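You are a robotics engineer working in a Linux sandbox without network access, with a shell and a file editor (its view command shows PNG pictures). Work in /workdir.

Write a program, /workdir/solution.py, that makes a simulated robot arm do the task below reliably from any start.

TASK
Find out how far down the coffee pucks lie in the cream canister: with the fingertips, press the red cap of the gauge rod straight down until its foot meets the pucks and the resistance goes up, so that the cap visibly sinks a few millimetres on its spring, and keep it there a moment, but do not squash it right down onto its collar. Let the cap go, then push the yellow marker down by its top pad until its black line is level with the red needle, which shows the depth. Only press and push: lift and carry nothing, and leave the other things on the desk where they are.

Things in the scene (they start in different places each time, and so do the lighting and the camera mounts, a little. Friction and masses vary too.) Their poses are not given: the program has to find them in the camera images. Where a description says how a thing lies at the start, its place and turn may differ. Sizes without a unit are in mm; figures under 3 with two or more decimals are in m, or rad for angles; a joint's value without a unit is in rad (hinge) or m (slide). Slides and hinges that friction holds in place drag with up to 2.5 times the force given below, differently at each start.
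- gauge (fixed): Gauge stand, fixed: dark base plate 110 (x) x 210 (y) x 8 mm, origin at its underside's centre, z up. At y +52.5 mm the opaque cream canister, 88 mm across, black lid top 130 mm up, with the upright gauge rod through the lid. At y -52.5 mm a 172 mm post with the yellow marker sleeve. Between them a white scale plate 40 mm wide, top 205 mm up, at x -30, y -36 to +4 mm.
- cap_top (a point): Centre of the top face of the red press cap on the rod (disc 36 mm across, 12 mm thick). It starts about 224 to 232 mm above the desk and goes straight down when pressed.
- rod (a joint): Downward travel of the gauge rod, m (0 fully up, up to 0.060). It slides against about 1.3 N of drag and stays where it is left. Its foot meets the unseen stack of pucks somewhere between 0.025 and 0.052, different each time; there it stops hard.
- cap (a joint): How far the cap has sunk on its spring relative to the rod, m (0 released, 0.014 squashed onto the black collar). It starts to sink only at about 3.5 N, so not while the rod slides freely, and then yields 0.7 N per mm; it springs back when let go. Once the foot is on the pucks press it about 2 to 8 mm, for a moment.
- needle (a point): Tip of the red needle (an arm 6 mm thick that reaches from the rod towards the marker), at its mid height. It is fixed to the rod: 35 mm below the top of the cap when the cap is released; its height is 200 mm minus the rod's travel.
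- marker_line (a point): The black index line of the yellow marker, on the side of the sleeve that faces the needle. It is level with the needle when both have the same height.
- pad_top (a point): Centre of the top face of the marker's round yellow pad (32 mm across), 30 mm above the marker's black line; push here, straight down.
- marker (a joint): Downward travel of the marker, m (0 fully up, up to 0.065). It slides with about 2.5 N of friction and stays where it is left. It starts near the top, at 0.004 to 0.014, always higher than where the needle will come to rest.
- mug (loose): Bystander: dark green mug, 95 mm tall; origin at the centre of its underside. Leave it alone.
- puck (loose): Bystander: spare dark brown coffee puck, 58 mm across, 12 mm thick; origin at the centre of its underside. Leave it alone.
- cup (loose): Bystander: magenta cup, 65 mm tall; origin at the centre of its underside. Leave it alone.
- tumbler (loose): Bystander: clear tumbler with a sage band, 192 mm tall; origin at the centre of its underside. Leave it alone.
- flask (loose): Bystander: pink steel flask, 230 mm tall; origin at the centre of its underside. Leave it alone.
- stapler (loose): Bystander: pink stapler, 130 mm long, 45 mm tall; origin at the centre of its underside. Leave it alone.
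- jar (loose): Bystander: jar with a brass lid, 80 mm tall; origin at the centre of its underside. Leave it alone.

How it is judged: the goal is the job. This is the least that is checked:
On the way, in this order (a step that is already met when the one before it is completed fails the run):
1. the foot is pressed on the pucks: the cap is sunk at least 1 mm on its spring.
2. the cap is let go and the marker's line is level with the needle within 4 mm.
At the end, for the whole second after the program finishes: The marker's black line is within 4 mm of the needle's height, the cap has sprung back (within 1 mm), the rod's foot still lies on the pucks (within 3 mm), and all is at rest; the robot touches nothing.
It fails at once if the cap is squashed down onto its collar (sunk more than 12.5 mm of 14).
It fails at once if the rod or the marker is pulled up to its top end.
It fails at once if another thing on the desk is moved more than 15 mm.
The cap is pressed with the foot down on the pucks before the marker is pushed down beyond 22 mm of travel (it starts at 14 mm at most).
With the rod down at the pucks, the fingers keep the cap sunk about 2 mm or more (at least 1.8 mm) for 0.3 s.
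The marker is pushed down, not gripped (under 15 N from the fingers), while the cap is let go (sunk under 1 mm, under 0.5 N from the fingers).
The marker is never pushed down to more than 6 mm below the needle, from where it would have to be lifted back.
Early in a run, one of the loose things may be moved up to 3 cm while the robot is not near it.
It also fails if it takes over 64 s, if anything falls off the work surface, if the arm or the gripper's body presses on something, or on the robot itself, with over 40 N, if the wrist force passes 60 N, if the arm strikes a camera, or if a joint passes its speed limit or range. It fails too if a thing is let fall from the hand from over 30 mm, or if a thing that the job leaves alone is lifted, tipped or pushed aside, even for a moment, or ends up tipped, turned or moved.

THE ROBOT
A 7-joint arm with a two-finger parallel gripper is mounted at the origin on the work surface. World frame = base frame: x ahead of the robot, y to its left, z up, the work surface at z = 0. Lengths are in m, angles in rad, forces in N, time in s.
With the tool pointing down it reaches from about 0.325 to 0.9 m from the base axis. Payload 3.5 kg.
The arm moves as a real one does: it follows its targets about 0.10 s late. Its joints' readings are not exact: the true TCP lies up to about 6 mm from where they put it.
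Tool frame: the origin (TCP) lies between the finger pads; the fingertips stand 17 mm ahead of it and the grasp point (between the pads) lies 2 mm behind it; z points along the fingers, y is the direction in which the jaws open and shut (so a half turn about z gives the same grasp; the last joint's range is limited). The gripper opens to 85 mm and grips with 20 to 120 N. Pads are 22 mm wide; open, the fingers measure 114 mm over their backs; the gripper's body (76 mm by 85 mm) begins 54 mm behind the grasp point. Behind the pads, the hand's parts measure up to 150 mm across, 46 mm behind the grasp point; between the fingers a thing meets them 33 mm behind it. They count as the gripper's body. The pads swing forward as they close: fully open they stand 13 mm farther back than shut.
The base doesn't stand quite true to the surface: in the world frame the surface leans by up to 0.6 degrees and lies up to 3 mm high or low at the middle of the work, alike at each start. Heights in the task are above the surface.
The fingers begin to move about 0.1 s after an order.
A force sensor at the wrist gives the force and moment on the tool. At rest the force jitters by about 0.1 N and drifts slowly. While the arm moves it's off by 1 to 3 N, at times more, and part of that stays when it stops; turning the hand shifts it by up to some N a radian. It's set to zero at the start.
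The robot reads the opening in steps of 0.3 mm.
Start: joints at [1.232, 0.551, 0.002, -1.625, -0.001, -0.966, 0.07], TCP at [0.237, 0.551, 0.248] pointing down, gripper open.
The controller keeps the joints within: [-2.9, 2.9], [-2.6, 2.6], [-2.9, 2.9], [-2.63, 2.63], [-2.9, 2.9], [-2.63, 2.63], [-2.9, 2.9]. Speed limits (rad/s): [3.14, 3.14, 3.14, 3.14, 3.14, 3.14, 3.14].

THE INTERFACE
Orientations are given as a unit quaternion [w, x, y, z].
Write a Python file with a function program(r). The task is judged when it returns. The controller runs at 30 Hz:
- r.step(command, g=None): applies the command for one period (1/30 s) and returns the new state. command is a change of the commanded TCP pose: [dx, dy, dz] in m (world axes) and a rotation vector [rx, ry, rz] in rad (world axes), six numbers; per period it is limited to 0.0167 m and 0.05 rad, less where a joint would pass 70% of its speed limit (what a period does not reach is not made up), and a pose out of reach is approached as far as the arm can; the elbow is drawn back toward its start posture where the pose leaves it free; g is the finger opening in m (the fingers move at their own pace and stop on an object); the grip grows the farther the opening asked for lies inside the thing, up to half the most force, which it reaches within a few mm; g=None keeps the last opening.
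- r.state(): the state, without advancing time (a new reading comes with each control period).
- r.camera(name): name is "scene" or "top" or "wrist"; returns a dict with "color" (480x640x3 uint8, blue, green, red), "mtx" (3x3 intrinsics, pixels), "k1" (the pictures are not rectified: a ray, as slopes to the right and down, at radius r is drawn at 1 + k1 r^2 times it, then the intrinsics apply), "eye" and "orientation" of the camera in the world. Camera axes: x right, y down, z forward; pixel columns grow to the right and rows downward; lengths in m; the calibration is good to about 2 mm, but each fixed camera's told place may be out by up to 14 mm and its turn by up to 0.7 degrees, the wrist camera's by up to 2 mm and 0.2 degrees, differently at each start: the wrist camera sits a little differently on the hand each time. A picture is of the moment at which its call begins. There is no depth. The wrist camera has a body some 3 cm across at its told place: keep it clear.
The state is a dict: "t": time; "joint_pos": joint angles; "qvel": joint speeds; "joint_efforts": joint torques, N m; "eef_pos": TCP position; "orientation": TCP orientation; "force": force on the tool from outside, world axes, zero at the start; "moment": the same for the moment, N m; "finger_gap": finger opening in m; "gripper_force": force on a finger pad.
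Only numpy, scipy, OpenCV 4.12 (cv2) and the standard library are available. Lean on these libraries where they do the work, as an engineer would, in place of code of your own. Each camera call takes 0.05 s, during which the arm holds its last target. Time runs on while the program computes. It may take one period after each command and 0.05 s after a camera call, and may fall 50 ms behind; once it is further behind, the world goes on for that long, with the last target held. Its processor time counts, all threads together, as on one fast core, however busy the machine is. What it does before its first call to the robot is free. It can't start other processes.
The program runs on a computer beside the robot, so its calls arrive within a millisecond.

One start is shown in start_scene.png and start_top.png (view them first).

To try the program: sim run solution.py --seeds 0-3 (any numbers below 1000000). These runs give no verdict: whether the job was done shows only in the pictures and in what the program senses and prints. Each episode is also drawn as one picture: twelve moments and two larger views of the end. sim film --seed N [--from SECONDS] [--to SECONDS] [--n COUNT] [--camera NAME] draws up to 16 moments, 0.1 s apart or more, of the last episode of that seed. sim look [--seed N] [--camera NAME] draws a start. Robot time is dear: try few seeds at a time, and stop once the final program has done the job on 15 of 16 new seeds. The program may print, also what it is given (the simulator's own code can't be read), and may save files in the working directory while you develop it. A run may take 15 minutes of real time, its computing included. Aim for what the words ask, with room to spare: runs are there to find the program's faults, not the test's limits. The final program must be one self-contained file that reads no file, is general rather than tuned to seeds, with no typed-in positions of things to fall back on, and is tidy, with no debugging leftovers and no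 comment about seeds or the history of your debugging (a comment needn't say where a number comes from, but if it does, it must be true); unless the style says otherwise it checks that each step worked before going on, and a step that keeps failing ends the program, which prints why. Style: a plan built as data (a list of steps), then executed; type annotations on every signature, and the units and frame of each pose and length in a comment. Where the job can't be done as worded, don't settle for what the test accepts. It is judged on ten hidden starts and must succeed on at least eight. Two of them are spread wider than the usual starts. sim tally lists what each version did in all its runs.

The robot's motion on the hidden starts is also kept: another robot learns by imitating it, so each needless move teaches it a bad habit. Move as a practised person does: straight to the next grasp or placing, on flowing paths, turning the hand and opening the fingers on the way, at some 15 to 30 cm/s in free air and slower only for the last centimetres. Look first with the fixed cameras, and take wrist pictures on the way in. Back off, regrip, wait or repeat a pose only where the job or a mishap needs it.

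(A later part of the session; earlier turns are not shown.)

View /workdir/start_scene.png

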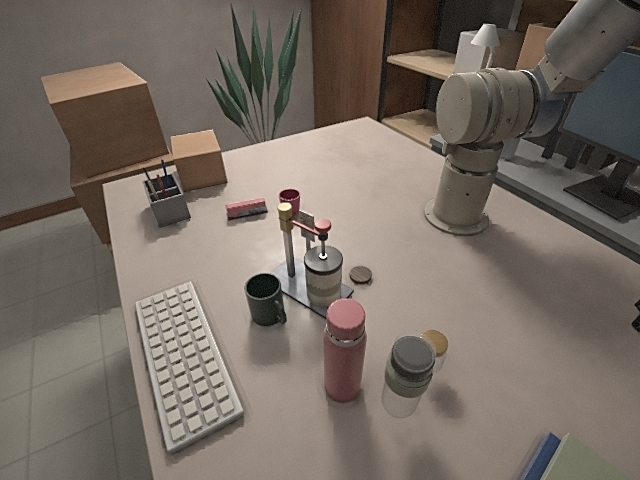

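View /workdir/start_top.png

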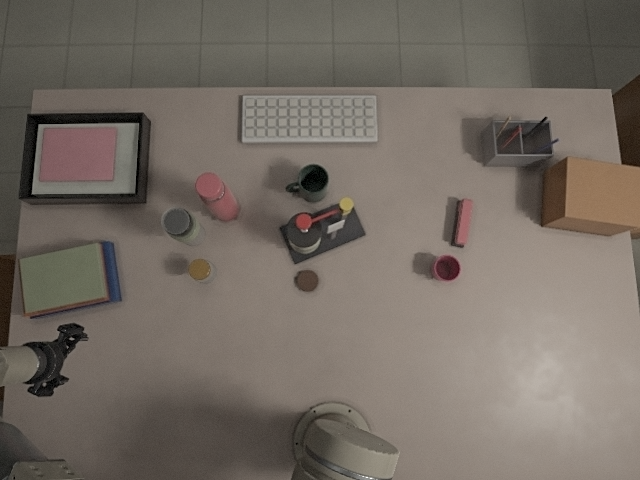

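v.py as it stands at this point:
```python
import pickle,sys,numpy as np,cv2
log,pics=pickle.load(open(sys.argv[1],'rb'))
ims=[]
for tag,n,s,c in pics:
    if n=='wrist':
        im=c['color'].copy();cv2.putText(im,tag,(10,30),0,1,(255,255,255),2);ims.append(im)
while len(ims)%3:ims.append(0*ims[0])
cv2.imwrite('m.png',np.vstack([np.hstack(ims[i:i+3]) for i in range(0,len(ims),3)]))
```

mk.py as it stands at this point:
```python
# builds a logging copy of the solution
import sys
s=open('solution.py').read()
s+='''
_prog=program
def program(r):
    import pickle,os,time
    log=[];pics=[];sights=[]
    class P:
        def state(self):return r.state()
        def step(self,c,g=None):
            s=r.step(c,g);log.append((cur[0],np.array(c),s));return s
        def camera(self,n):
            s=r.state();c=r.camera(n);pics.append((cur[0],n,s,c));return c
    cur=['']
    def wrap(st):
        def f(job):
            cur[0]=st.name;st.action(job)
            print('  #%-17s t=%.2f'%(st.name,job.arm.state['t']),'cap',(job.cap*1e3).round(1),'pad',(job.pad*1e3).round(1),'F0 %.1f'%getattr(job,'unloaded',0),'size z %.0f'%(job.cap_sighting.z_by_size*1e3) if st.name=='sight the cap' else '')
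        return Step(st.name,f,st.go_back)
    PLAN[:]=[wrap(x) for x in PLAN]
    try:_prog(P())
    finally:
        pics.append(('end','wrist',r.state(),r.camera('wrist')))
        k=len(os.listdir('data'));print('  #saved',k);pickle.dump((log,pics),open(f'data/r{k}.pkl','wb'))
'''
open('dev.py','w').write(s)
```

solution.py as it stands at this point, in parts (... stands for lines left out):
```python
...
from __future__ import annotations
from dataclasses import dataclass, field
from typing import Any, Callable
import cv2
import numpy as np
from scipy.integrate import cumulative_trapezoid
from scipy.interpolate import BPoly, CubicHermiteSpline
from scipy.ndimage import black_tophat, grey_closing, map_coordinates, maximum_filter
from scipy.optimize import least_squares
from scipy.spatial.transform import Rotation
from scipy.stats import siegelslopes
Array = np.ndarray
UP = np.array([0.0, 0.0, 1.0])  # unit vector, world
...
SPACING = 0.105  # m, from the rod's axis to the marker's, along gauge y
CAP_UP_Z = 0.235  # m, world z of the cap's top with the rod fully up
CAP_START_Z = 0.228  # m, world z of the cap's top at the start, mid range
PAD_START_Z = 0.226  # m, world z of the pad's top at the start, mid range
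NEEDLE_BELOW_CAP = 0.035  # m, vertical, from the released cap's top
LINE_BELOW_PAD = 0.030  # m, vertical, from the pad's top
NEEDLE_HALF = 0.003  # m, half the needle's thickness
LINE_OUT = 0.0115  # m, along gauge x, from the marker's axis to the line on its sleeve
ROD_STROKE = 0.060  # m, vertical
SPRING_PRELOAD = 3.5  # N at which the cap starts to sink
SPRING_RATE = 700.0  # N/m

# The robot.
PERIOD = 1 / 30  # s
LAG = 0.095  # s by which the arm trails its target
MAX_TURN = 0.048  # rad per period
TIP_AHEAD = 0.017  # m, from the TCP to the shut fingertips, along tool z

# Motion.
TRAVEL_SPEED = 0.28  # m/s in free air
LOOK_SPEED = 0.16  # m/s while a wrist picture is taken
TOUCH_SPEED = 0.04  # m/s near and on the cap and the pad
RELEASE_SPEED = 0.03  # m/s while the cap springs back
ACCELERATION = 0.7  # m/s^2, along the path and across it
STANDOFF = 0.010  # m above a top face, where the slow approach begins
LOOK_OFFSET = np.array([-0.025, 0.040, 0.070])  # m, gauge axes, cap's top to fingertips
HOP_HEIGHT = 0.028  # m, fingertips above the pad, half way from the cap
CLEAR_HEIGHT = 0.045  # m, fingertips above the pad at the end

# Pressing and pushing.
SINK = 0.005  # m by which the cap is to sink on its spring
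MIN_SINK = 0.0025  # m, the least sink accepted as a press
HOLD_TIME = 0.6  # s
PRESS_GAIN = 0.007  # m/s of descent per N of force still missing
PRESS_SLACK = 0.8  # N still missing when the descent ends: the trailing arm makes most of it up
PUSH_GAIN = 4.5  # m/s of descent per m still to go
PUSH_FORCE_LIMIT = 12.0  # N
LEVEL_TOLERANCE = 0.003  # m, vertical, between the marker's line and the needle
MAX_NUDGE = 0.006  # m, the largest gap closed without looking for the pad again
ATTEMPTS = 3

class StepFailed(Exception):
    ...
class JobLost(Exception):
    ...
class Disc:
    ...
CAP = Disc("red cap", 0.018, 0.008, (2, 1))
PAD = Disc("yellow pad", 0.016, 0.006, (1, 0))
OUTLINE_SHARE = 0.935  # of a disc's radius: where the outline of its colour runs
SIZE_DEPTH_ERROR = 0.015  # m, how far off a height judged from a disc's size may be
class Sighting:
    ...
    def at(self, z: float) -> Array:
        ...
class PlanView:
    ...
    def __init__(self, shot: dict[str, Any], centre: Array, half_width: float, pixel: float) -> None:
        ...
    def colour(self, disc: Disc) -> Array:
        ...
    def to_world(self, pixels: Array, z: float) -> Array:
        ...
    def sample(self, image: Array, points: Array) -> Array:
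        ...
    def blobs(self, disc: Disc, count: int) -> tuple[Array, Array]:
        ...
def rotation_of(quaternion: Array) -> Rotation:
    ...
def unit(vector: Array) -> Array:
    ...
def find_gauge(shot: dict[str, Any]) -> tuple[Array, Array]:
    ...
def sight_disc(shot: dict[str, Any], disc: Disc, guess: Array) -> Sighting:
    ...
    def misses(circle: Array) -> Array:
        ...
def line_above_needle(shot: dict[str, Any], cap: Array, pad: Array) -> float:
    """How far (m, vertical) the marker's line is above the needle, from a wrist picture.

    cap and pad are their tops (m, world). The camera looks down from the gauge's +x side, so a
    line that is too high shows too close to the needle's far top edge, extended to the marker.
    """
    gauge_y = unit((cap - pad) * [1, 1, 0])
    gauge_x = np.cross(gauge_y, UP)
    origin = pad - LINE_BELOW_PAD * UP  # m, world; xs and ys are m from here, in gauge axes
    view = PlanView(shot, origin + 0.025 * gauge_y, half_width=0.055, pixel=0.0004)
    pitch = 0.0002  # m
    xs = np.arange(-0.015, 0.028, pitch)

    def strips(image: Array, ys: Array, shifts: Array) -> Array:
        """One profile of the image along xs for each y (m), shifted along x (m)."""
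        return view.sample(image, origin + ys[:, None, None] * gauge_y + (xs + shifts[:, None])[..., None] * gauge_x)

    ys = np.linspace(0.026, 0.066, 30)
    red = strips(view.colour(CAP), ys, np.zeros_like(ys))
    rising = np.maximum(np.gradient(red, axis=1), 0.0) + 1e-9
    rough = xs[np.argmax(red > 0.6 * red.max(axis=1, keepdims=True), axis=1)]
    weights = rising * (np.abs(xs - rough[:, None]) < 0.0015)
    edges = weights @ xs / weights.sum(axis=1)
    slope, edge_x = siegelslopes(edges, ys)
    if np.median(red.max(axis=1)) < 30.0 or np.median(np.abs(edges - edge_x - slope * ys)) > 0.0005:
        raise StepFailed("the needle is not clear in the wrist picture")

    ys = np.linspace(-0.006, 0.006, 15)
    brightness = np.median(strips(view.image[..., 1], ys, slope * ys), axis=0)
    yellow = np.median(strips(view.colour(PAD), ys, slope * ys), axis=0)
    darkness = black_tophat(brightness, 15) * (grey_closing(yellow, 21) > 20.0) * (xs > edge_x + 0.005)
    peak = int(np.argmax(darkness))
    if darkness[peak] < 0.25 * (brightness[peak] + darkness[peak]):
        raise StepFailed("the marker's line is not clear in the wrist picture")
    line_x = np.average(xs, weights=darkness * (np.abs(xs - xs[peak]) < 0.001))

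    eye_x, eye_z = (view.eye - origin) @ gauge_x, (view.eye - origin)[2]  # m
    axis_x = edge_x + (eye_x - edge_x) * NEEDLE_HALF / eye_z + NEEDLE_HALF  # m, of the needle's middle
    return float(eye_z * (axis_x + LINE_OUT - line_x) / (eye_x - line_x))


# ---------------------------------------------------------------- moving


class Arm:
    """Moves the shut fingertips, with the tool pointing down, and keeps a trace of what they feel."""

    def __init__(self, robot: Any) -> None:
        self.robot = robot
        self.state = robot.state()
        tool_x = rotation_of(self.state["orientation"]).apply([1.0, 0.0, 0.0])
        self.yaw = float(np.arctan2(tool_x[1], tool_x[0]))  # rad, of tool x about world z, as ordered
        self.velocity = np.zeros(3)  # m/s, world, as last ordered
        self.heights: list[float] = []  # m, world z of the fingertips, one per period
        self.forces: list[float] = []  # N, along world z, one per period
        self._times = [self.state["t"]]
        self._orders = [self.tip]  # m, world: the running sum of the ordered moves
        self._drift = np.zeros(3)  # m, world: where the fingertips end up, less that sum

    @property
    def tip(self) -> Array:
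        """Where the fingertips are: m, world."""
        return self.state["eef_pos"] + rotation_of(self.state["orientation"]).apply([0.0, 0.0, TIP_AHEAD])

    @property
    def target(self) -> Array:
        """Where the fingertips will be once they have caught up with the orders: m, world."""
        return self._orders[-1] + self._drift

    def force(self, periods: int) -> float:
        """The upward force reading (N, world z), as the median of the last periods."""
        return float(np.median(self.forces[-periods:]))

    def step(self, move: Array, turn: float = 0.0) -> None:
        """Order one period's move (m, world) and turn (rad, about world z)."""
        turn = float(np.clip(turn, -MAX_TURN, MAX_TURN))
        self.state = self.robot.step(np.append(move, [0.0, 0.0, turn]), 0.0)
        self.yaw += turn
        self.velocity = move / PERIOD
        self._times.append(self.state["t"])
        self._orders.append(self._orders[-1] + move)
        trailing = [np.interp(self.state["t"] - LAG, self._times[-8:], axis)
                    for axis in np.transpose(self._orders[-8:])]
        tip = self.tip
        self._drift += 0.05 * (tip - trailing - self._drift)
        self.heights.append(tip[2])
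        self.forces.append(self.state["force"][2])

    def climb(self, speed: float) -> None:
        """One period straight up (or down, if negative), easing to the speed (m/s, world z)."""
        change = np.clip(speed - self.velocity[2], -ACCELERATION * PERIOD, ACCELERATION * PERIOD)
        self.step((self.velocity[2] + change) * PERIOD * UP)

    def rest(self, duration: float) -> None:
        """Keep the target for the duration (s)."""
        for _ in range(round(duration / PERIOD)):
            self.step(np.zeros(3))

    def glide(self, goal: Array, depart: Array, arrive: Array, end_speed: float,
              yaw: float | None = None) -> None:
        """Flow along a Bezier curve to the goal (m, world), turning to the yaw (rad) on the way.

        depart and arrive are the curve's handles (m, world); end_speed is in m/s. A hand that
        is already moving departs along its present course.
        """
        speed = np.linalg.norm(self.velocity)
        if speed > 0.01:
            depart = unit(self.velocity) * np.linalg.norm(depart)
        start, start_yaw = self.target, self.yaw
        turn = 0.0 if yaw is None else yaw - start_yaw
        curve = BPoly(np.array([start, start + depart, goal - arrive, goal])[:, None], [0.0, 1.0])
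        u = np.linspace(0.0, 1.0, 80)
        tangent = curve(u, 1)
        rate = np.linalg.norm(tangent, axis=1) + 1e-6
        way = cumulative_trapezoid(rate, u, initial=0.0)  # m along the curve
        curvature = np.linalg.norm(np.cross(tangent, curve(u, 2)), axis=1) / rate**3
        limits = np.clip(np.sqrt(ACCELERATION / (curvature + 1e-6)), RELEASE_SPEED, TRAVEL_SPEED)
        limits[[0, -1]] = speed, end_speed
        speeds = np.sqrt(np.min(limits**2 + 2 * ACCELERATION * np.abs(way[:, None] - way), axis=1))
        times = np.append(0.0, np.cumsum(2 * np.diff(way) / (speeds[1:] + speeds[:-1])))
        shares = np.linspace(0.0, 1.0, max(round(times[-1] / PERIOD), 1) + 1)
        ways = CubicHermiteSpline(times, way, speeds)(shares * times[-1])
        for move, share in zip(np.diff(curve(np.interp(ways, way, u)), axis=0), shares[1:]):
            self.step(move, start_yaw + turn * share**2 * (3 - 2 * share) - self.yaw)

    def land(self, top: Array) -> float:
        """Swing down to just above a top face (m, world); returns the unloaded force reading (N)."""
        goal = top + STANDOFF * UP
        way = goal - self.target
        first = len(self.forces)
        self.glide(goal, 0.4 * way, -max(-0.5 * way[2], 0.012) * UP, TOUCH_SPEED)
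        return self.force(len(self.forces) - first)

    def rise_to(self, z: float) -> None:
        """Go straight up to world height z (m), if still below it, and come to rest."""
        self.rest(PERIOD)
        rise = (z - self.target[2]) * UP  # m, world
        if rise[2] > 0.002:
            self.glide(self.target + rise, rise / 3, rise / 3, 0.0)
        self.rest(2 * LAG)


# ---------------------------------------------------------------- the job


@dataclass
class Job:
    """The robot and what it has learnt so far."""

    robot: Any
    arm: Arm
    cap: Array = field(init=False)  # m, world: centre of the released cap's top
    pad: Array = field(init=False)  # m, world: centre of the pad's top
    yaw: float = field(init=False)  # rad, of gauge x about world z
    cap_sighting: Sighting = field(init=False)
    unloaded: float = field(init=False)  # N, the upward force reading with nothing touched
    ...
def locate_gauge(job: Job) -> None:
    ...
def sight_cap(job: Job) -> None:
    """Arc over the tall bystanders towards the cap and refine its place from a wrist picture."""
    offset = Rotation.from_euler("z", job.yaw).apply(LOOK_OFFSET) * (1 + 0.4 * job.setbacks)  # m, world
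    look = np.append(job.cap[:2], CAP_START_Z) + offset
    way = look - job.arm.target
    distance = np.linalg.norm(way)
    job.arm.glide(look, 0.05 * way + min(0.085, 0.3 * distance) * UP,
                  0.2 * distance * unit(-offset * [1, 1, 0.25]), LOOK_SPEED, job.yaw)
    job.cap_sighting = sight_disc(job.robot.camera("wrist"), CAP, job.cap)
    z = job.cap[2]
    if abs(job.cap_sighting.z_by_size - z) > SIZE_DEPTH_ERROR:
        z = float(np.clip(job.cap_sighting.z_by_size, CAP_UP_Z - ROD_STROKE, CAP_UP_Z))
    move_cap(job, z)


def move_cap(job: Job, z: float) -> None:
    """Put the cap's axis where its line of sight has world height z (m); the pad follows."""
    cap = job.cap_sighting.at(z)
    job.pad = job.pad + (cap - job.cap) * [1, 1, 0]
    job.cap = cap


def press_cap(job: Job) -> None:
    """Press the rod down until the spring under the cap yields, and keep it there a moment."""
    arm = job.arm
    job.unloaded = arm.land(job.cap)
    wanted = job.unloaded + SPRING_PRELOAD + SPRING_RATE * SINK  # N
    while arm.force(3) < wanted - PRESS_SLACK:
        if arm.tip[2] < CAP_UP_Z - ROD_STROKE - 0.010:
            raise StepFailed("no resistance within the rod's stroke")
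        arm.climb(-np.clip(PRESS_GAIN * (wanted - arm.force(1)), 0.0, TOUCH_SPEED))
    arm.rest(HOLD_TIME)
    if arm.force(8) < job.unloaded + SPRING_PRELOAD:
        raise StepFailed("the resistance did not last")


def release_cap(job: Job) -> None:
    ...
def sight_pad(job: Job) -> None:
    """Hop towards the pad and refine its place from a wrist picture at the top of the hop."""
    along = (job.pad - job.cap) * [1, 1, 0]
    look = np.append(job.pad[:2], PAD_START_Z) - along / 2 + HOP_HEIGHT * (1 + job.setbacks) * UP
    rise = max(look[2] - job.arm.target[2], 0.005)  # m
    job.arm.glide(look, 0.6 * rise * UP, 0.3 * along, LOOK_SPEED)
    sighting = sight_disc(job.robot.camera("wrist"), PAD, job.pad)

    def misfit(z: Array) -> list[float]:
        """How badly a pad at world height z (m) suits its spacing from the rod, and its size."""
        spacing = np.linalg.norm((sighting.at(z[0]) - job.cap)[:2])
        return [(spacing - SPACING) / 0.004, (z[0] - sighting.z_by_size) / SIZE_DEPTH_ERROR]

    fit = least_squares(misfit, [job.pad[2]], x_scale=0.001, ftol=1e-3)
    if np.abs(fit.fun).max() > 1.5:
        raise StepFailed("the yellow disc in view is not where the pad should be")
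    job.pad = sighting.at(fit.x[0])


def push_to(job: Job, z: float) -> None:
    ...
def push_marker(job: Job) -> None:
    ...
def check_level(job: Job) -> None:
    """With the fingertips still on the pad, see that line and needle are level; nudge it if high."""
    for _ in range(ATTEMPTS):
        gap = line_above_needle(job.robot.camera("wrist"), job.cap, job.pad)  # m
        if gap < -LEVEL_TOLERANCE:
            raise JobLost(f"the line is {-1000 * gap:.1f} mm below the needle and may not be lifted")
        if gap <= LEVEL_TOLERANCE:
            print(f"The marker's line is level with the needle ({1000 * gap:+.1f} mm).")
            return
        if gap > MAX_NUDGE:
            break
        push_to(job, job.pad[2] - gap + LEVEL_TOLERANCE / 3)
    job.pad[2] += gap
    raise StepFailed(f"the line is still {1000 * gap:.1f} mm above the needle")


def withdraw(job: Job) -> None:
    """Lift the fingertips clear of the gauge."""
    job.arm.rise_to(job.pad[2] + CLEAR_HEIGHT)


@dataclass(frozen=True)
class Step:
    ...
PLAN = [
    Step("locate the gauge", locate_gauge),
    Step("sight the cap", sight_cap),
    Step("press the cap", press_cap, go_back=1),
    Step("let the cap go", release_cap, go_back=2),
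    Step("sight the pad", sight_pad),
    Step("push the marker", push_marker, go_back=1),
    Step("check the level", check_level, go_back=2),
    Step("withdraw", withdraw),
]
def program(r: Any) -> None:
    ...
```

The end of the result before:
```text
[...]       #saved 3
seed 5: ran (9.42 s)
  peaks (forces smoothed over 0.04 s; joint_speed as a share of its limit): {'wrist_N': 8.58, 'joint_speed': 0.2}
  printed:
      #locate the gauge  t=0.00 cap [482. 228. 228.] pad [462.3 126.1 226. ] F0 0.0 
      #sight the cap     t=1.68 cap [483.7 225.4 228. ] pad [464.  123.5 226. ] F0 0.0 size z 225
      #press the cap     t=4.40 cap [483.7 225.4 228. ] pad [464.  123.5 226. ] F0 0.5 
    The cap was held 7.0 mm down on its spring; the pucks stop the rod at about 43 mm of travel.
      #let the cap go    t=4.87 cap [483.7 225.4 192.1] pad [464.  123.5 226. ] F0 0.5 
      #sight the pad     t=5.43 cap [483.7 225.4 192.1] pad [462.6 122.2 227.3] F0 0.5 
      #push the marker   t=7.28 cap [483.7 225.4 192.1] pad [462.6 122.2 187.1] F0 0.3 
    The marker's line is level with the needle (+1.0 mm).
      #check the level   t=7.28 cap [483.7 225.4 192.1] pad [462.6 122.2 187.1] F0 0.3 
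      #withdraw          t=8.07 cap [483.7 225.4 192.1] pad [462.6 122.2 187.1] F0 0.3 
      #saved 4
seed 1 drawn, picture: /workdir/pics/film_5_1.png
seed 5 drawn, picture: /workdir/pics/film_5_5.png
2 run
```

```bash
cd /workdir; cat > v.py <<'E'
import pickle,sys,numpy as np,cv2
rows=[]
for k in sys.argv[1:]:
    log,pics=pickle.load(open(f'data/r{k}.pkl','rb'))
    w=[c['color'] for tag,n,s,c in pics if n=='wrist']
    z=cv2.resize(w[-1][220:310,290:410],(480,360),interpolation=cv2.INTER_CUBIC)
    rows.append(np.hstack([cv2.resize(i,(480,360),interpolation=cv2.INTER_AREA) for i in (w[0],w[-3],w[-2])]+[z]))
cv2.imwrite('m.png',np.vstack(rows))
E
python3 v.py 3 4
cat > tr.py <<'E'
import pickle,numpy as np,sys
np.set_printoptions(precision=1,suppress=True,linewidth=200)
log,pics=pickle.load(open(f'data/r{sys.argv[1]}.pkl','rb'))
for i in range(1,len(log),2):
    tag,c,s=log[i];p=log[i-1][2]
    print('%-16s %.2f'%(tag,s['t']),s['eef_pos']*1e3-[0,0,17],'cmd %.0f act %.0f'%(np.linalg.norm(c[:3])*3e4,np.linalg.norm(s['eef_pos']-p['eef_pos'])/(s['t']-p['t'])*1e3),'w %.2f'%(c[5]*30),s['force'])
E
python3 tr.py 3
```

View /workdir/m.png

View /workdir/pics/film_5_5.png

```text
sight the cap    0.12 [235.9 550.8 225.8] cmd 35 act 1 w -0.04 [-0.1  0.1 -0.1]
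sight the cap    0.18 [236.  550.6 226.3] cmd 81 act 12 w -0.10 [ 0.2  0.8 -0.7]
sight the cap    0.25 [236.1 549.5 229.5] cmd 128 act 68 w -0.15 [-0.2  0.7 -2. ]
sight the cap    0.32 [238.2 547.2 236.6] cmd 174 act 131 w -0.20 [-0.7  0.9  0.2]
sight the cap    0.38 [242.  542.6 245.9] cmd 221 act 177 w -0.25 [-1.4  0.3 -0.5]
sight the cap    0.45 [247.8 535.3 256.2] cmd 267 act 218 w -0.29 [-1.2  1.2  0.3]
sight the cap    0.52 [255.3 524.  265.9] cmd 280 act 261 w -0.33 [-1.6  1.8  0.9]
sight the cap    0.58 [264.4 509.6 274.6] cmd 280 act 294 w -0.37 [-0.2  2.2  0.8]
sight the cap    0.65 [274.1 494.1 281.9] cmd 279 act 292 w -0.40 [-0.3  0.1 -0.9]
sight the cap    0.72 [283.5 478.9 287.8] cmd 280 act 280 w -0.42 [-0.  -0.2 -1.2]
sight the cap    0.78 [292.8 463.7 292.5] cmd 280 act 277 w -0.45 [-0.6 -0.  -0.8]
sight the cap    0.85 [302.4 448.4 296.6] cmd 280 act 277 w -0.47 [-1.4 -0.6 -0.5]
sight the cap    0.92 [312.  433.1 300.3] cmd 280 act 276 w -0.48 [-1.6 -0.  -0.5]
sight the cap    0.98 [321.8 417.6 303.7] cmd 280 act 280 w -0.50 [-0.4 -0.5 -0.1]
sight the cap    1.05 [331.7 402.1 306.8] cmd 280 act 281 w -0.51 [-2.  -0.6  1. ]
sight the cap    1.12 [341.6 386.6 309.6] cmd 280 act 278 w -0.51 [-2.  -0.7 -0.4]
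sight the cap    1.18 [351.7 371.1 312.1] cmd 280 act 280 w -0.51 [-2.5 -0.5 -0.5]
sight the cap    1.25 [361.8 355.6 314.2] cmd 280 act 280 w -0.51 [-1.3 -0.4  0.2]
sight the cap    1.32 [372.  340.1 316.1] cmd 280 act 279 w -0.51 [-1.5 -0.7  1.2]
sight the cap    1.38 [382.2 324.6 317.7] cmd 280 act 280 w -0.50 [-0.5  0.2  0.6]
sight the cap    1.45 [392.5 309.1 318.9] cmd 280 act 280 w -0.48 [-0.1  0.6 -0.5]
sight the cap    1.52 [402.4 293.3 319.6] cmd 280 act 278 w -0.47 [-1.9 -1.2  0. ]
sight the cap    1.58 [412.8 278.  320.8] cmd 280 act 280 w -0.45 [-2.5  0.5 -1. ]
sight the cap    1.65 [423.6 262.7 321.6] cmd 280 act 280 w -0.42 [-2.8  1.  -0.3]
sight the cap    1.72 [434.3 247.6 321.9] cmd 280 act 278 w -0.40 [-2.9 -0.9 -0.4]
sight the cap    1.78 [445.1 232.5 321.9] cmd 280 act 279 w -0.37 [-3.2  0.1  0.6]
sight the cap    1.85 [456.1 217.5 321.6] cmd 280 act 280 w -0.33 [-1.8  0.   2.4]
sight the cap    1.92 [467.3 202.7 321. ] cmd 280 act 278 w -0.29 [-2.3 -0.4  0.8]
sight the cap    1.98 [478.7 188.  320. ] cmd 280 act 279 w -0.25 [-3.1 -0.5  0.4]
sight the cap    2.05 [490.3 173.4 318.6] cmd 280 act 282 w -0.20 [-2.8  0.   0.4]
sight the cap    2.12 [502.3 158.4 316.9] cmd 279 act 290 w -0.15 [-3.2 -0.2 -0.4]
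sight the cap    2.18 [514.6 144.3 314.5] cmd 241 act 279 w -0.10 [-1.8  0.1 -0.2]
sight the cap    2.25 [526.8 131.7 311.1] cmd 195 act 263 w -0.04 [-1.  -0.6 -0.5]
press the cap    2.37 [543.5 115.7 304. ] cmd 185 act 193 w 0.00 [-0.  -1.8 -0. ]
press the cap    2.43 [547.1 113.5 301.4] cmd 234 act 62 w 0.00 [-5.2 -0.6 -0.6]
press the cap    2.50 [556.3 110.  299.4] cmd 278 act 185 w 0.00 [-2.7  1.7  1.5]
press the cap    2.57 [567.7 100.1 292.5] cmd 243 act 263 w 0.00 [-2.5  0.1 -0.2]
press the cap    2.63 [578.   89.4 282.1] cmd 209 act 272 w 0.00 [-1.7 -0.9  1.1]
press the cap    2.70 [585.1  80.5 269.9] cmd 173 act 241 w 0.00 [-2.2 -2.1  0.5]
press the cap    2.77 [590.2  74.9 258.4] cmd 125 act 195 w 0.00 [-2.3 -1.1  0.5]
press the cap    2.83 [592.1  72.3 248.2] cmd 77 act 151 w 0.00 [-2.1 -1.1 -0.4]
press the cap    2.90 [592.3  72.1 240.7] cmd 40 act 98 w 0.00 [-3.  -0.5 -1. ]
press the cap    2.97 [592.6  72.6 236.9] cmd 40 act 45 w 0.00 [-3.2 -0.4 -0.4]
press the cap    3.03 [593.4  72.9 235.3] cmd 40 act 25 w 0.00 [-2.2 -0.3  0.2]
press the cap    3.10 [593.9  72.9 233.5] cmd 40 act 31 w 0.00 [-2.9 -0.5  0.2]
press the cap    3.17 [593.9  72.8 230.8] cmd 40 act 43 w 0.00 [-2.8 -0.6  0.2]
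press the cap    3.23 [593.8  72.6 227.7] cmd 40 act 47 w 0.00 [-2.3 -0.3 -0.5]
press the cap    3.30 [593.7  72.4 224.7] cmd 40 act 46 w 0.00 [-3.  -0.6 -0.2]
press the cap    3.37 [593.7  72.4 221.8] cmd 40 act 42 w 0.00 [-3.4 -0.1  1. ]
press the cap    3.43 [593.7  72.4 219. ] cmd 40 act 43 w 0.00 [-3.   0.1  1.4]
press the cap    3.50 [593.7  72.3 216.2] cmd 40 act 42 w 0.00 [-3.2  0.6  0.7]
press the cap    3.57 [593.7  72.3 213.5] cmd 40 act 41 w 0.00 [-3.4  0.4  0.4]
press the cap    3.63 [593.7  72.2 210.7] cmd 40 act 41 w 0.00 [-2.8  0.4  0.6]
press the cap    3.70 [593.7  72.1 208.1] cmd 40 act 41 w 0.00 [-3.1  0.2  0.6]
press the cap    3.77 [593.7  72.  205.4] cmd 40 act 40 w 0.00 [-3.1  0.9  0.6]
press the cap    3.83 [593.7  72.  202.7] cmd 40 act 40 w 0.00 [-3.1  0.8  2.4]
press the cap    3.90 [593.7  72.  200.4] cmd 22 act 33 w 0.00 [-4.5  1.1  5.5]
press the cap    3.97 [593.7  72.  198.3] cmd 12 act 32 w 0.00 [-4.1  1.2  6.1]
press the cap    4.03 [593.7  72.  196.9] cmd 5 act 16 w 0.00 [-4.4  1.1  7.2]
press the cap    4.10 [593.7  72.  196.4] cmd 0 act 7 w 0.00 [-4.9  1.3  7.4]
press the cap    4.17 [593.7  72.  196. ] cmd 0 act 6 w 0.00 [-4.9  1.3  7.9]
press the cap    4.23 [593.7  72.  195.7] cmd 0 act 3 w 0.00 [-4.5  0.9  8.2]
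press the cap    4.30 [593.8  72.  195.7] cmd 0 act 1 w 0.00 [-4.9  1.3  8.1]
press the cap    4.37 [593.7  72.  195.7] cmd 0 act 0 w 0.00 [-4.7  1.2  8.1]
press the cap    4.43 [593.8  72.  195.7] cmd 0 act 1 w 0.00 [-4.7  1.3  8.1]
press the cap    4.50 [593.8  72.  195.7] cmd 0 act 0 w 0.00 [-4.6  1.4  8.4]
press the cap    4.57 [593.7  72.  195.7] cmd 0 act 1 w 0.00 [-4.8  1.4  8. ]
press the cap    4.63 [593.8  72.  195.7] cmd 0 act 0 w 0.00 [-4.6  1.5  8. ]
let the cap go   4.70 [593.7  72.  195.8] cmd 30 act 1 w 0.00 [-4.9  1.1  7.8]
let the cap go   4.77 [593.8  72.  196.3] cmd 30 act 12 w 0.00 [-4.6  1.5  7.1]
let the cap go   4.83 [593.7  72.  197.9] cmd 30 act 26 w 0.00 [-3.5  1.3  6.3]
let the cap go   4.90 [593.7  72.  199.8] cmd 30 act 29 w 0.00 [-3.4  1.1  5. ]
let the cap go   4.97 [593.7  72.  201.8] cmd 30 act 29 w 0.00 [-3.   0.5  3.4]
let the cap go   5.03 [593.5  71.7 203.6] cmd 30 act 29 w 0.00 [-2.7 -0.6  0.2]
let the cap go   5.10 [593.2  71.2 205.5] cmd 30 act 30 w 0.00 [-2.6 -0.2 -0.5]
sight the pad    5.17 [593.3  71.4 207.8] cmd 43 act 35 w 0.00 [-2.8 -0.5  0. ]
sight the pad    5.23 [593.3  71.6 210.3] cmd 92 act 38 w 0.00 [-2.4  0.3 -0.5]
sight the pad    5.30 [592.9  71.5 214. ] cmd 140 act 65 w 0.00 [-3.  -0.8 -0.7]
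sight the pad    5.37 [593.3  70.6 220.9] cmd 169 act 119 w 0.00 [-3.2 -0.2 -1. ]
sight the pad    5.43 [595.4  67.4 230.9] cmd 178 act 174 w 0.00 [-2.7  0.1 -1.2]
sight the pad    5.50 [598.9  60.9 241.1] cmd 195 act 193 w 0.00 [-3.  -0.5  0.6]
sight the pad    5.57 [602.8  51.6 249. ] cmd 217 act 193 w 0.00 [-1.2  0.8  1.4]
sight the pad    5.63 [607.6  39.7 253.8] cmd 176 act 212 w 0.00 [-2.1  0.9  0.6]
push the marker  5.75 [614.4  19.5 256. ] cmd 202 act 125 w 0.00 [-2.1 -1.8 -0.2]
push the marker  5.82 [616.5  16.  255. ] cmd 218 act 75 w 0.00 [-4.   1.9 -0.5]
push the marker  5.88 [622.3   5.5 253.4] cmd 175 act 218 w 0.00 [-2.8  0.6  0. ]
push the marker  5.95 [627.4  -9.  250.1] cmd 131 act 227 w 0.00 [-3.1 -1.5 -0.4]
push the marker  6.02 [630.7 -18.9 245.4] cmd 88 act 157 w 0.00 [-2.5 -0.8  0.1]
push the marker  6.08 [633.1 -24.4 239.9] cmd 49 act 112 w 0.00 [-1.5 -1.9  0.2]
push the marker  6.15 [634.3 -26.3 235.4] cmd 40 act 65 w 0.00 [-2.2 -0.9 -0.5]
push the marker  6.22 [634.6 -25.6 232.6] cmd 40 act 39 w 0.00 [-2.9 -0.1  0.3]
push the marker  6.28 [634.9 -24.7 230.7] cmd 40 act 30 w 0.00 [-2.7 -0.2 -0.2]
push the marker  6.35 [635.  -24.8 228.6] cmd 40 act 33 w 0.00 [-3.  -0.7 -0.3]
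push the marker  6.42 [635.  -24.9 226.1] cmd 40 act 40 w 0.00 [-2.6 -0.3  0.4]
push the marker  6.48 [634.9 -25.1 223.2] cmd 40 act 43 w 0.00 [-2.4 -0.7 -0.4]
push the marker  6.55 [634.9 -25.2 221. ] cmd 40 act 31 w 0.00 [-3.9  1.3  6.3]
push the marker  6.62 [634.9 -25.2 218.5] cmd 40 act 42 w 0.00 [-4.4  1.2  5.8]
push the marker  6.68 [634.9 -25.2 215.6] cmd 40 act 41 w 0.00 [-4.7  0.6  5.8]
push the marker  6.75 [634.9 -25.2 213. ] cmd 40 act 40 w 0.00 [-4.1  1.1  6.2]
push the marker  6.82 [634.9 -25.2 210.2] cmd 40 act 41 w 0.00 [-4.3  1.3  5.3]
push the marker  6.88 [634.9 -25.2 207.6] cmd 40 act 40 w 0.00 [-4.2  1.3  5.9]
push the marker  6.95 [634.8 -25.2 204.9] cmd 37 act 40 w 0.00 [-4.9  1.4  6.1]
push the marker  7.02 [634.8 -25.2 202.2] cmd 25 act 39 w 0.00 [-4.2  0.9  6. ]
push the marker  7.08 [634.8 -25.2 199.9] cmd 13 act 33 w 0.00 [-4.2  1.   6.1]
push the marker  7.15 [634.8 -25.2 198.4] cmd 5 act 20 w 0.00 [-4.2  1.3  5.9]
withdraw         7.27 [634.8 -25.2 197.5] cmd 12 act 1 w 0.00 [-4.2  0.9  5.8]
withdraw         7.33 [634.8 -25.2 197.5] cmd 61 act 1 w 0.00 [-4.7  1.   5.7]
withdraw         7.40 [634.4 -25.3 197.9] cmd 109 act 15 w 0.00 [-2.4 -0.9 -0.7]
withdraw         7.47 [633.1 -25.6 201.6] cmd 158 act 77 w 0.00 [-2.6 -1.1 -0.7]
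withdraw         7.53 [633.5 -25.9 210.5] cmd 158 act 152 w 0.00 [-2.9 -0.9 -1.4]
withdraw         7.60 [634.6 -26.  222.7] cmd 109 act 190 w 0.00 [-2.8 -0.5 -0.3]
withdraw         7.67 [635.8 -26.2 234.1] cmd 61 act 159 w 0.00 [-2.8 -2.   1. ]
withdraw         7.73 [636.1 -26.2 241.2] cmd 12 act 89 w 0.00 [-2.9 -0.9  1.7]
withdraw         7.80 [635.7 -26.1 243.8] cmd 0 act 25 w 0.00 [-2.9 -0.7  1.4]
withdraw         7.87 [635.  -26.  243.2] cmd 0 act 19 w 0.00 [-3.  -0.5 -0.2]
withdraw         7.93 [635.  -25.9 242.7] cmd 0 act 5 w 0.00 [-2.5 -0.6 -0. ]
```

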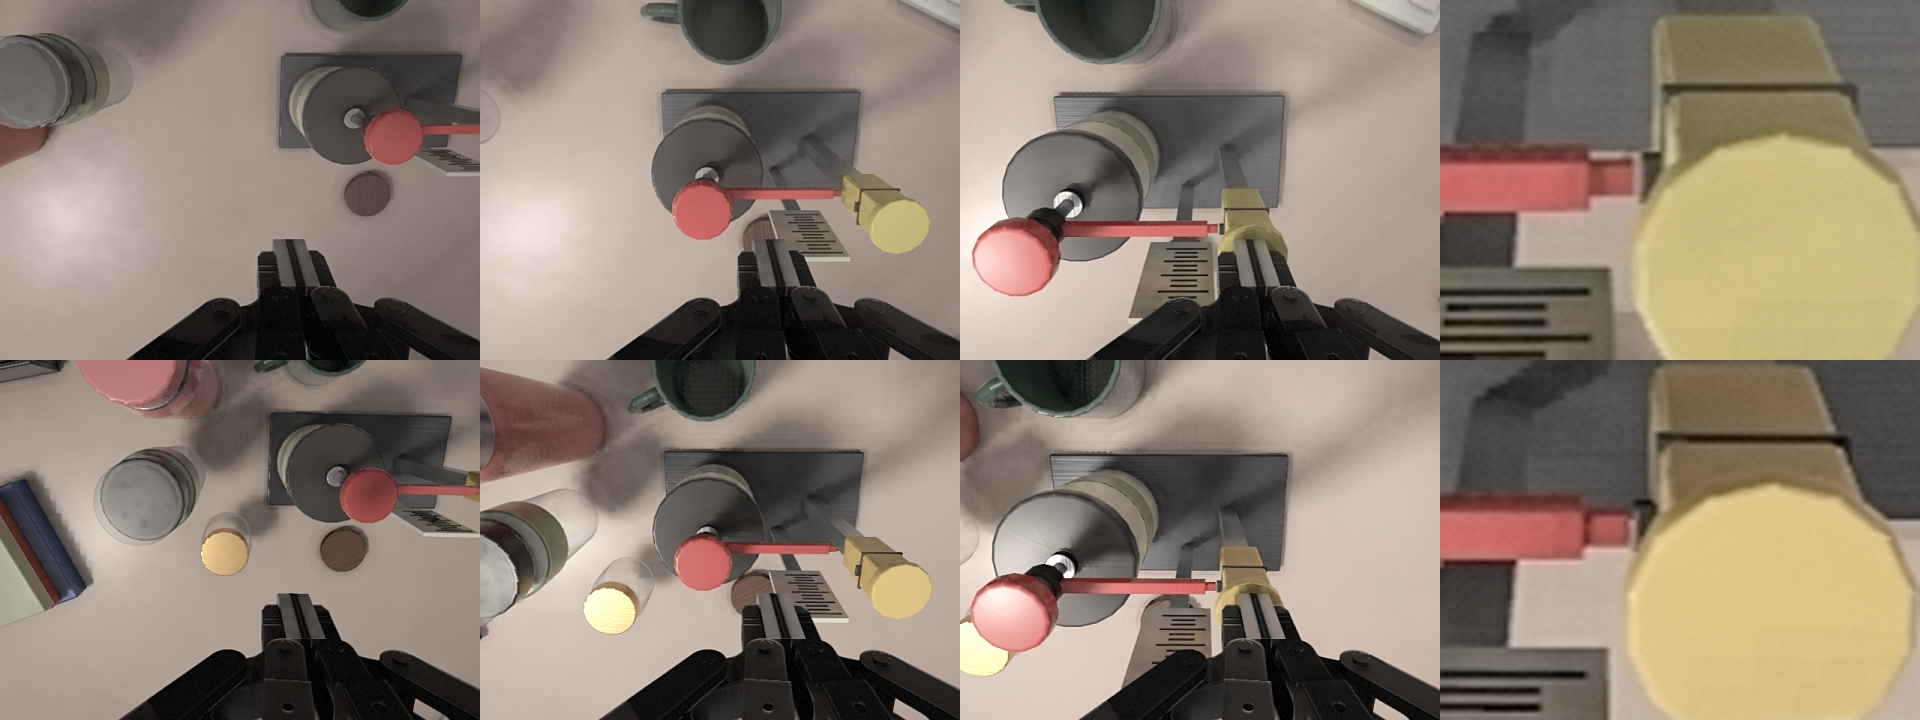

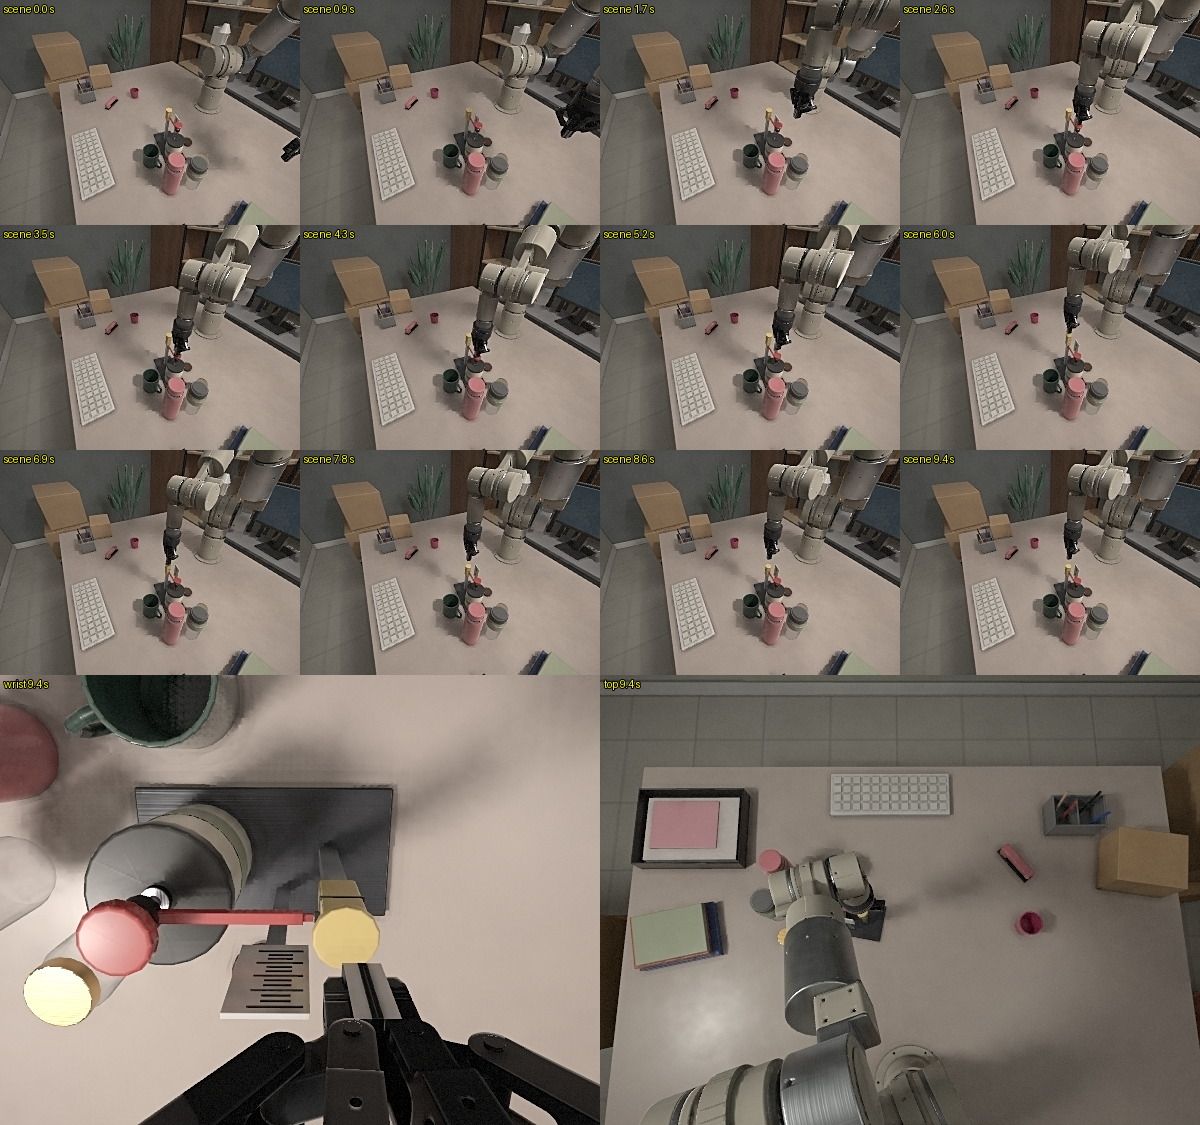

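```bash
cd /workdir; python3 - <<'E'
s=open('solution.py').read()
def rep(a,b):
    global s
    assert s.count(a)==1,a
    s=s.replace(a,b)
rep("LINE_OUT = 0.0115","LINE_OUT = 0.011")
rep("SINK = 0.005 ","SINK = 0.0045 ")
rep("PRESS_GAIN = 0.007","PRESS_GAIN = 0.012")
rep("PRESS_SLACK = 0.8  # N still missing when the descent ends: the trailing arm makes most of it up","PRESS_SLACK = 0.3  # N that may still be missing when the descent ends")
rep("LOOK_SPEED = 0.16  # m/s while a wrist picture is taken","LOOK_SPEED = 0.17  # m/s at a wrist picture, and at most from there on")
rep("[-0.025, 0.040, 0.070]","[-0.028, 0.050, 0.070]")
rep("LAG = 0.095","CAMERA_TIME = 0.05  # s for which a picture freezes the arm's target\nLAG = 0.095")
rep("half way from the cap","at the top of the hop from the cap")
rep('''        self.heights: list''','''        self.lead = np.zeros(3)  # m, world: the ordered way that the arm has yet to follow
        self.heights: list''')
rep('''        tip = self.tip
''','''        self.lead = self._orders[-1] - trailing
        tip = self.tip
''')
rep('''as the median of the last periods."""
        return float(np.median(''','''averaged over the last periods."""
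        return float(np.mean(''')
rep('''    def glide(self, goal: Array, depart: Array, arrive: Array, end_speed: float,
              yaw: float | None = None) -> None:''','''    def picture_in_passing(self) -> dict[str, Any]:
        """A wrist picture on the move; a longer stride either side of it keeps the arm flowing."""
        velocity = self.velocity
        stride = velocity * (PERIOD + CAMERA_TIME / 2)  # m, world
        self.step(stride)
        shot = self.robot.camera("wrist")
        self.step(stride)
        self.velocity = velocity
        return shot

    def glide(self, goal: Array, depart: Array, arrive: Array, end_speed: float,
              top_speed: float = TRAVEL_SPEED, yaw: float | None = None) -> None:''')
rep("end_speed is in m/s. A hand that\n        is already","speeds are in m/s. A hand that\n        is already")
rep("RELEASE_SPEED, TRAVEL_SPEED)","RELEASE_SPEED, top_speed)")
rep("* UP, TOUCH_SPEED)","* UP, TOUCH_SPEED, LOOK_SPEED)")
rep("LOOK_SPEED, job.yaw)","LOOK_SPEED, yaw=job.yaw)")
a=s.index('    job.cap_sighting = sight_disc');b=s.index('def press_cap')
s=s[:a]+'''    sighting = sight_disc(job.arm.picture_in_passing(), CAP, job.cap)
    z = job.cap[2]  # m, world
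    if abs(sighting.z_by_size - z) > SIZE_DEPTH_ERROR:
        z = float(np.clip(sighting.z_by_size, CAP_UP_Z - ROD_STROKE, CAP_UP_Z))
    job.pad[:2] += sighting.at(z)[:2] - job.cap[:2]
    job.cap = sighting.at(z)


'''+s[b:]
rep("    cap_sighting: Sighting = field(init=False)\n","")
rep('''    while arm.force(3) < wanted - PRESS_SLACK:
''','''    # The way still to be followed counts as force already, so the trailing arm does not overshoot.
    while (missing := wanted - arm.force(2) + SPRING_RATE * arm.lead[2]) > PRESS_SLACK \\
            or arm.force(3) < job.unloaded + SPRING_PRELOAD + SPRING_RATE * MIN_SINK / 2:
''')
rep("PRESS_GAIN * (wanted - arm.force(1))","PRESS_GAIN * missing")
rep("- along / 2 + HOP","- 0.6 * along + HOP")
rep("0.3 * along, LOOK_SPEED)","0.25 * along, LOOK_SPEED, LOOK_SPEED)")
rep('sight_disc(job.robot.camera("wrist"), PAD','sight_disc(job.arm.picture_in_passing(), PAD')
a=s.index('    for _ in range(ATTEMPTS):\n        gap');b=s.index('def withdraw')
s=s[:a]+'''    gap = line_above_needle(job.robot.camera("wrist"), job.cap, job.pad)  # m
    if LEVEL_TOLERANCE < gap <= MAX_NUDGE:
        push_to(job, job.pad[2] - gap + LEVEL_TOLERANCE / 3)
        gap = line_above_needle(job.robot.camera("wrist"), job.cap, job.pad)
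    if gap < -LEVEL_TOLERANCE:
        raise JobLost(f"the line is {-1000 * gap:.1f} mm below the needle and may not be lifted")
    if gap > LEVEL_TOLERANCE:
        job.pad[2] += gap
        raise StepFailed(f"the line is still {1000 * gap:.1f} mm above the needle")
    print(f"The marker's line is level with the needle ({1000 * gap:+.1f} mm).")


'''+s[b:]
open('solution.py','w').write(s)
m=open('mk.py').read()
m=m.replace(""",'size z %.0f'%(job.cap_sighting.z_by_size*1e3) if st.name=='sight the cap' else ''""","")
open('mk.py','w').write(m)
E
python3 mk.py; time (for s in $(seq 100 147); do sim look --seed $s --camera top; done | awk '{print $2}' > looks.txt)
cat > top.py <<'E'
import pickle,cv2,numpy as np,solution as S
c=pickle.load(open('data/s0.pkl','rb'))[1]['top'];T=[]
for f in open('looks.txt').read().split():
    c['color']=cv2.imread(f)
    try:cap,pad=S.find_gauge(c)
    except Exception as e:print(f,e);T.append(cv2.resize(c['color'],(201,201)));continue
    v=S.PlanView(c,(cap+pad)/2,.15,.0015);im=v.image.astype('u1')
    for p in (cap,pad):
        q=(p-v.centre)/.0015;cv2.circle(im,(int(100+q[0]),int(100-q[1])),16,(0,255,0))
    T.append(im)
    v=S.PlanView(c,(cap+pad)/2,.09,.002)
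    d=cap-pad;print(cap[:2].round(2),'sp %.0f yaw %.0f'%(np.linalg.norm(d)*1e3,np.degrees(np.arctan2(-d[0],d[1]))),v.blobs(S.CAP,1)[1].round(),v.blobs(S.PAD,1)[1].round())
cv2.imwrite('m.png',np.vstack([np.hstack(T[i:i+8]) for i in range(0,48,8)]))
E
python3 top.py
```

View /workdir/m.png

```text
[0.54 0.09] sp 102 yaw -23 [44.] [36.]
[0.54 0.04] sp 106 yaw 3 [54.] [38.]
[0.5  0.11] sp 102 yaw -10 [41.] [40.]
[ 0.46 -0.13] sp 104 yaw 18 [60.] [37.]
[0.62 0.  ] sp 103 yaw -21 [51.] [40.]
[0.59 0.13] sp 104 yaw -2 [53.] [37.]
[ 0.51 -0.1 ] sp 102 yaw -1 [49.] [34.]
[0.57 0.02] sp 102 yaw 10 [51.] [35.]
[0.5  0.03] sp 104 yaw -10 [52.] [41.]
[0.47 0.18] sp 106 yaw -11 [57.] [47.]
[0.52 0.03] sp 104 yaw -1 [57.] [38.]
[ 0.45 -0.1 ] sp 99 yaw 8 [64.] [40.]
[0.57 0.17] sp 105 yaw -27 [51.] [39.]
[ 0.44 -0.1 ] sp 101 yaw 5 [62.] [39.]
[ 0.57 -0.  ] sp 108 yaw 10 [48.] [39.]
[0.58 0.18] sp 105 yaw 17 [44.] [34.]
[0.46 0.19] sp 107 yaw 23 [58.] [40.]
[ 0.56 -0.01] sp 103 yaw -8 [53.] [38.]
[0.55 0.03] sp 103 yaw -14 [60.] [36.]
[0.54 0.09] sp 106 yaw -20 [62.] [45.]
[ 0.58 -0.11] sp 101 yaw 7 [56.] [33.]
[0.46 0.12] sp 103 yaw 6 [51.] [41.]
[0.65 0.05] sp 103 yaw -14 [44.] [31.]
[ 0.49 -0.06] sp 103 yaw -17 [65.] [40.]
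[0.58 0.07] sp 105 yaw 12 [46.] [38.]
[0.52 0.14] sp 104 yaw -15 [47.] [40.]
[0.53 0.11] sp 103 yaw 24 [51.] [31.]
[0.43 0.03] sp 103 yaw 21 [53.] [36.]
[0.55 0.09] sp 103 yaw -5 [55.] [35.]
[ 0.58 -0.02] sp 100 yaw 20 [53.] [32.]
[ 0.47 -0.12] sp 101 yaw -6 [50.] [38.]
[ 0.62 -0.06] sp 104 yaw -19 [54.] [36.]
[0.39 0.13] sp 105 yaw 20 [57.] [45.]
[ 0.51 -0.01] sp 101 yaw -4 [52.] [36.]
[0.6  0.04] sp 105 yaw 14 [49.] [33.]
[ 0.43 -0.09] sp 103 yaw 26 [65.] [41.]
[ 0.59 -0.16] sp 105 yaw -7 [60.] [33.]
[ 0.58 -0.  ] sp 101 yaw 6 [43.] [38.]
[0.48 0.02] sp 102 yaw 22 [49.] [30.]
[0.58 0.01] sp 102 yaw -25 [49.] [34.]
[0.62 0.14] sp 106 yaw -16 [46.] [36.]
[0.56 0.17] sp 102 yaw -17 [54.] [40.]
[ 0.59 -0.1 ] sp 105 yaw 24 [54.] [29.]
[0.62 0.03] sp 105 yaw 8 [50.] [34.]
[ 0.58 -0.07] sp 103 yaw -21 [42.] [32.]
[ 0.45 -0.12] sp 103 yaw -18 [53.] [41.]
[0.62 0.05] sp 104 yaw 0 [53.] [37.]
[0.53 0.1 ] sp 104 yaw 2 [48.] [36.]

real	3m37.180s
user	0m2.749s
sys	0m1.196s
```

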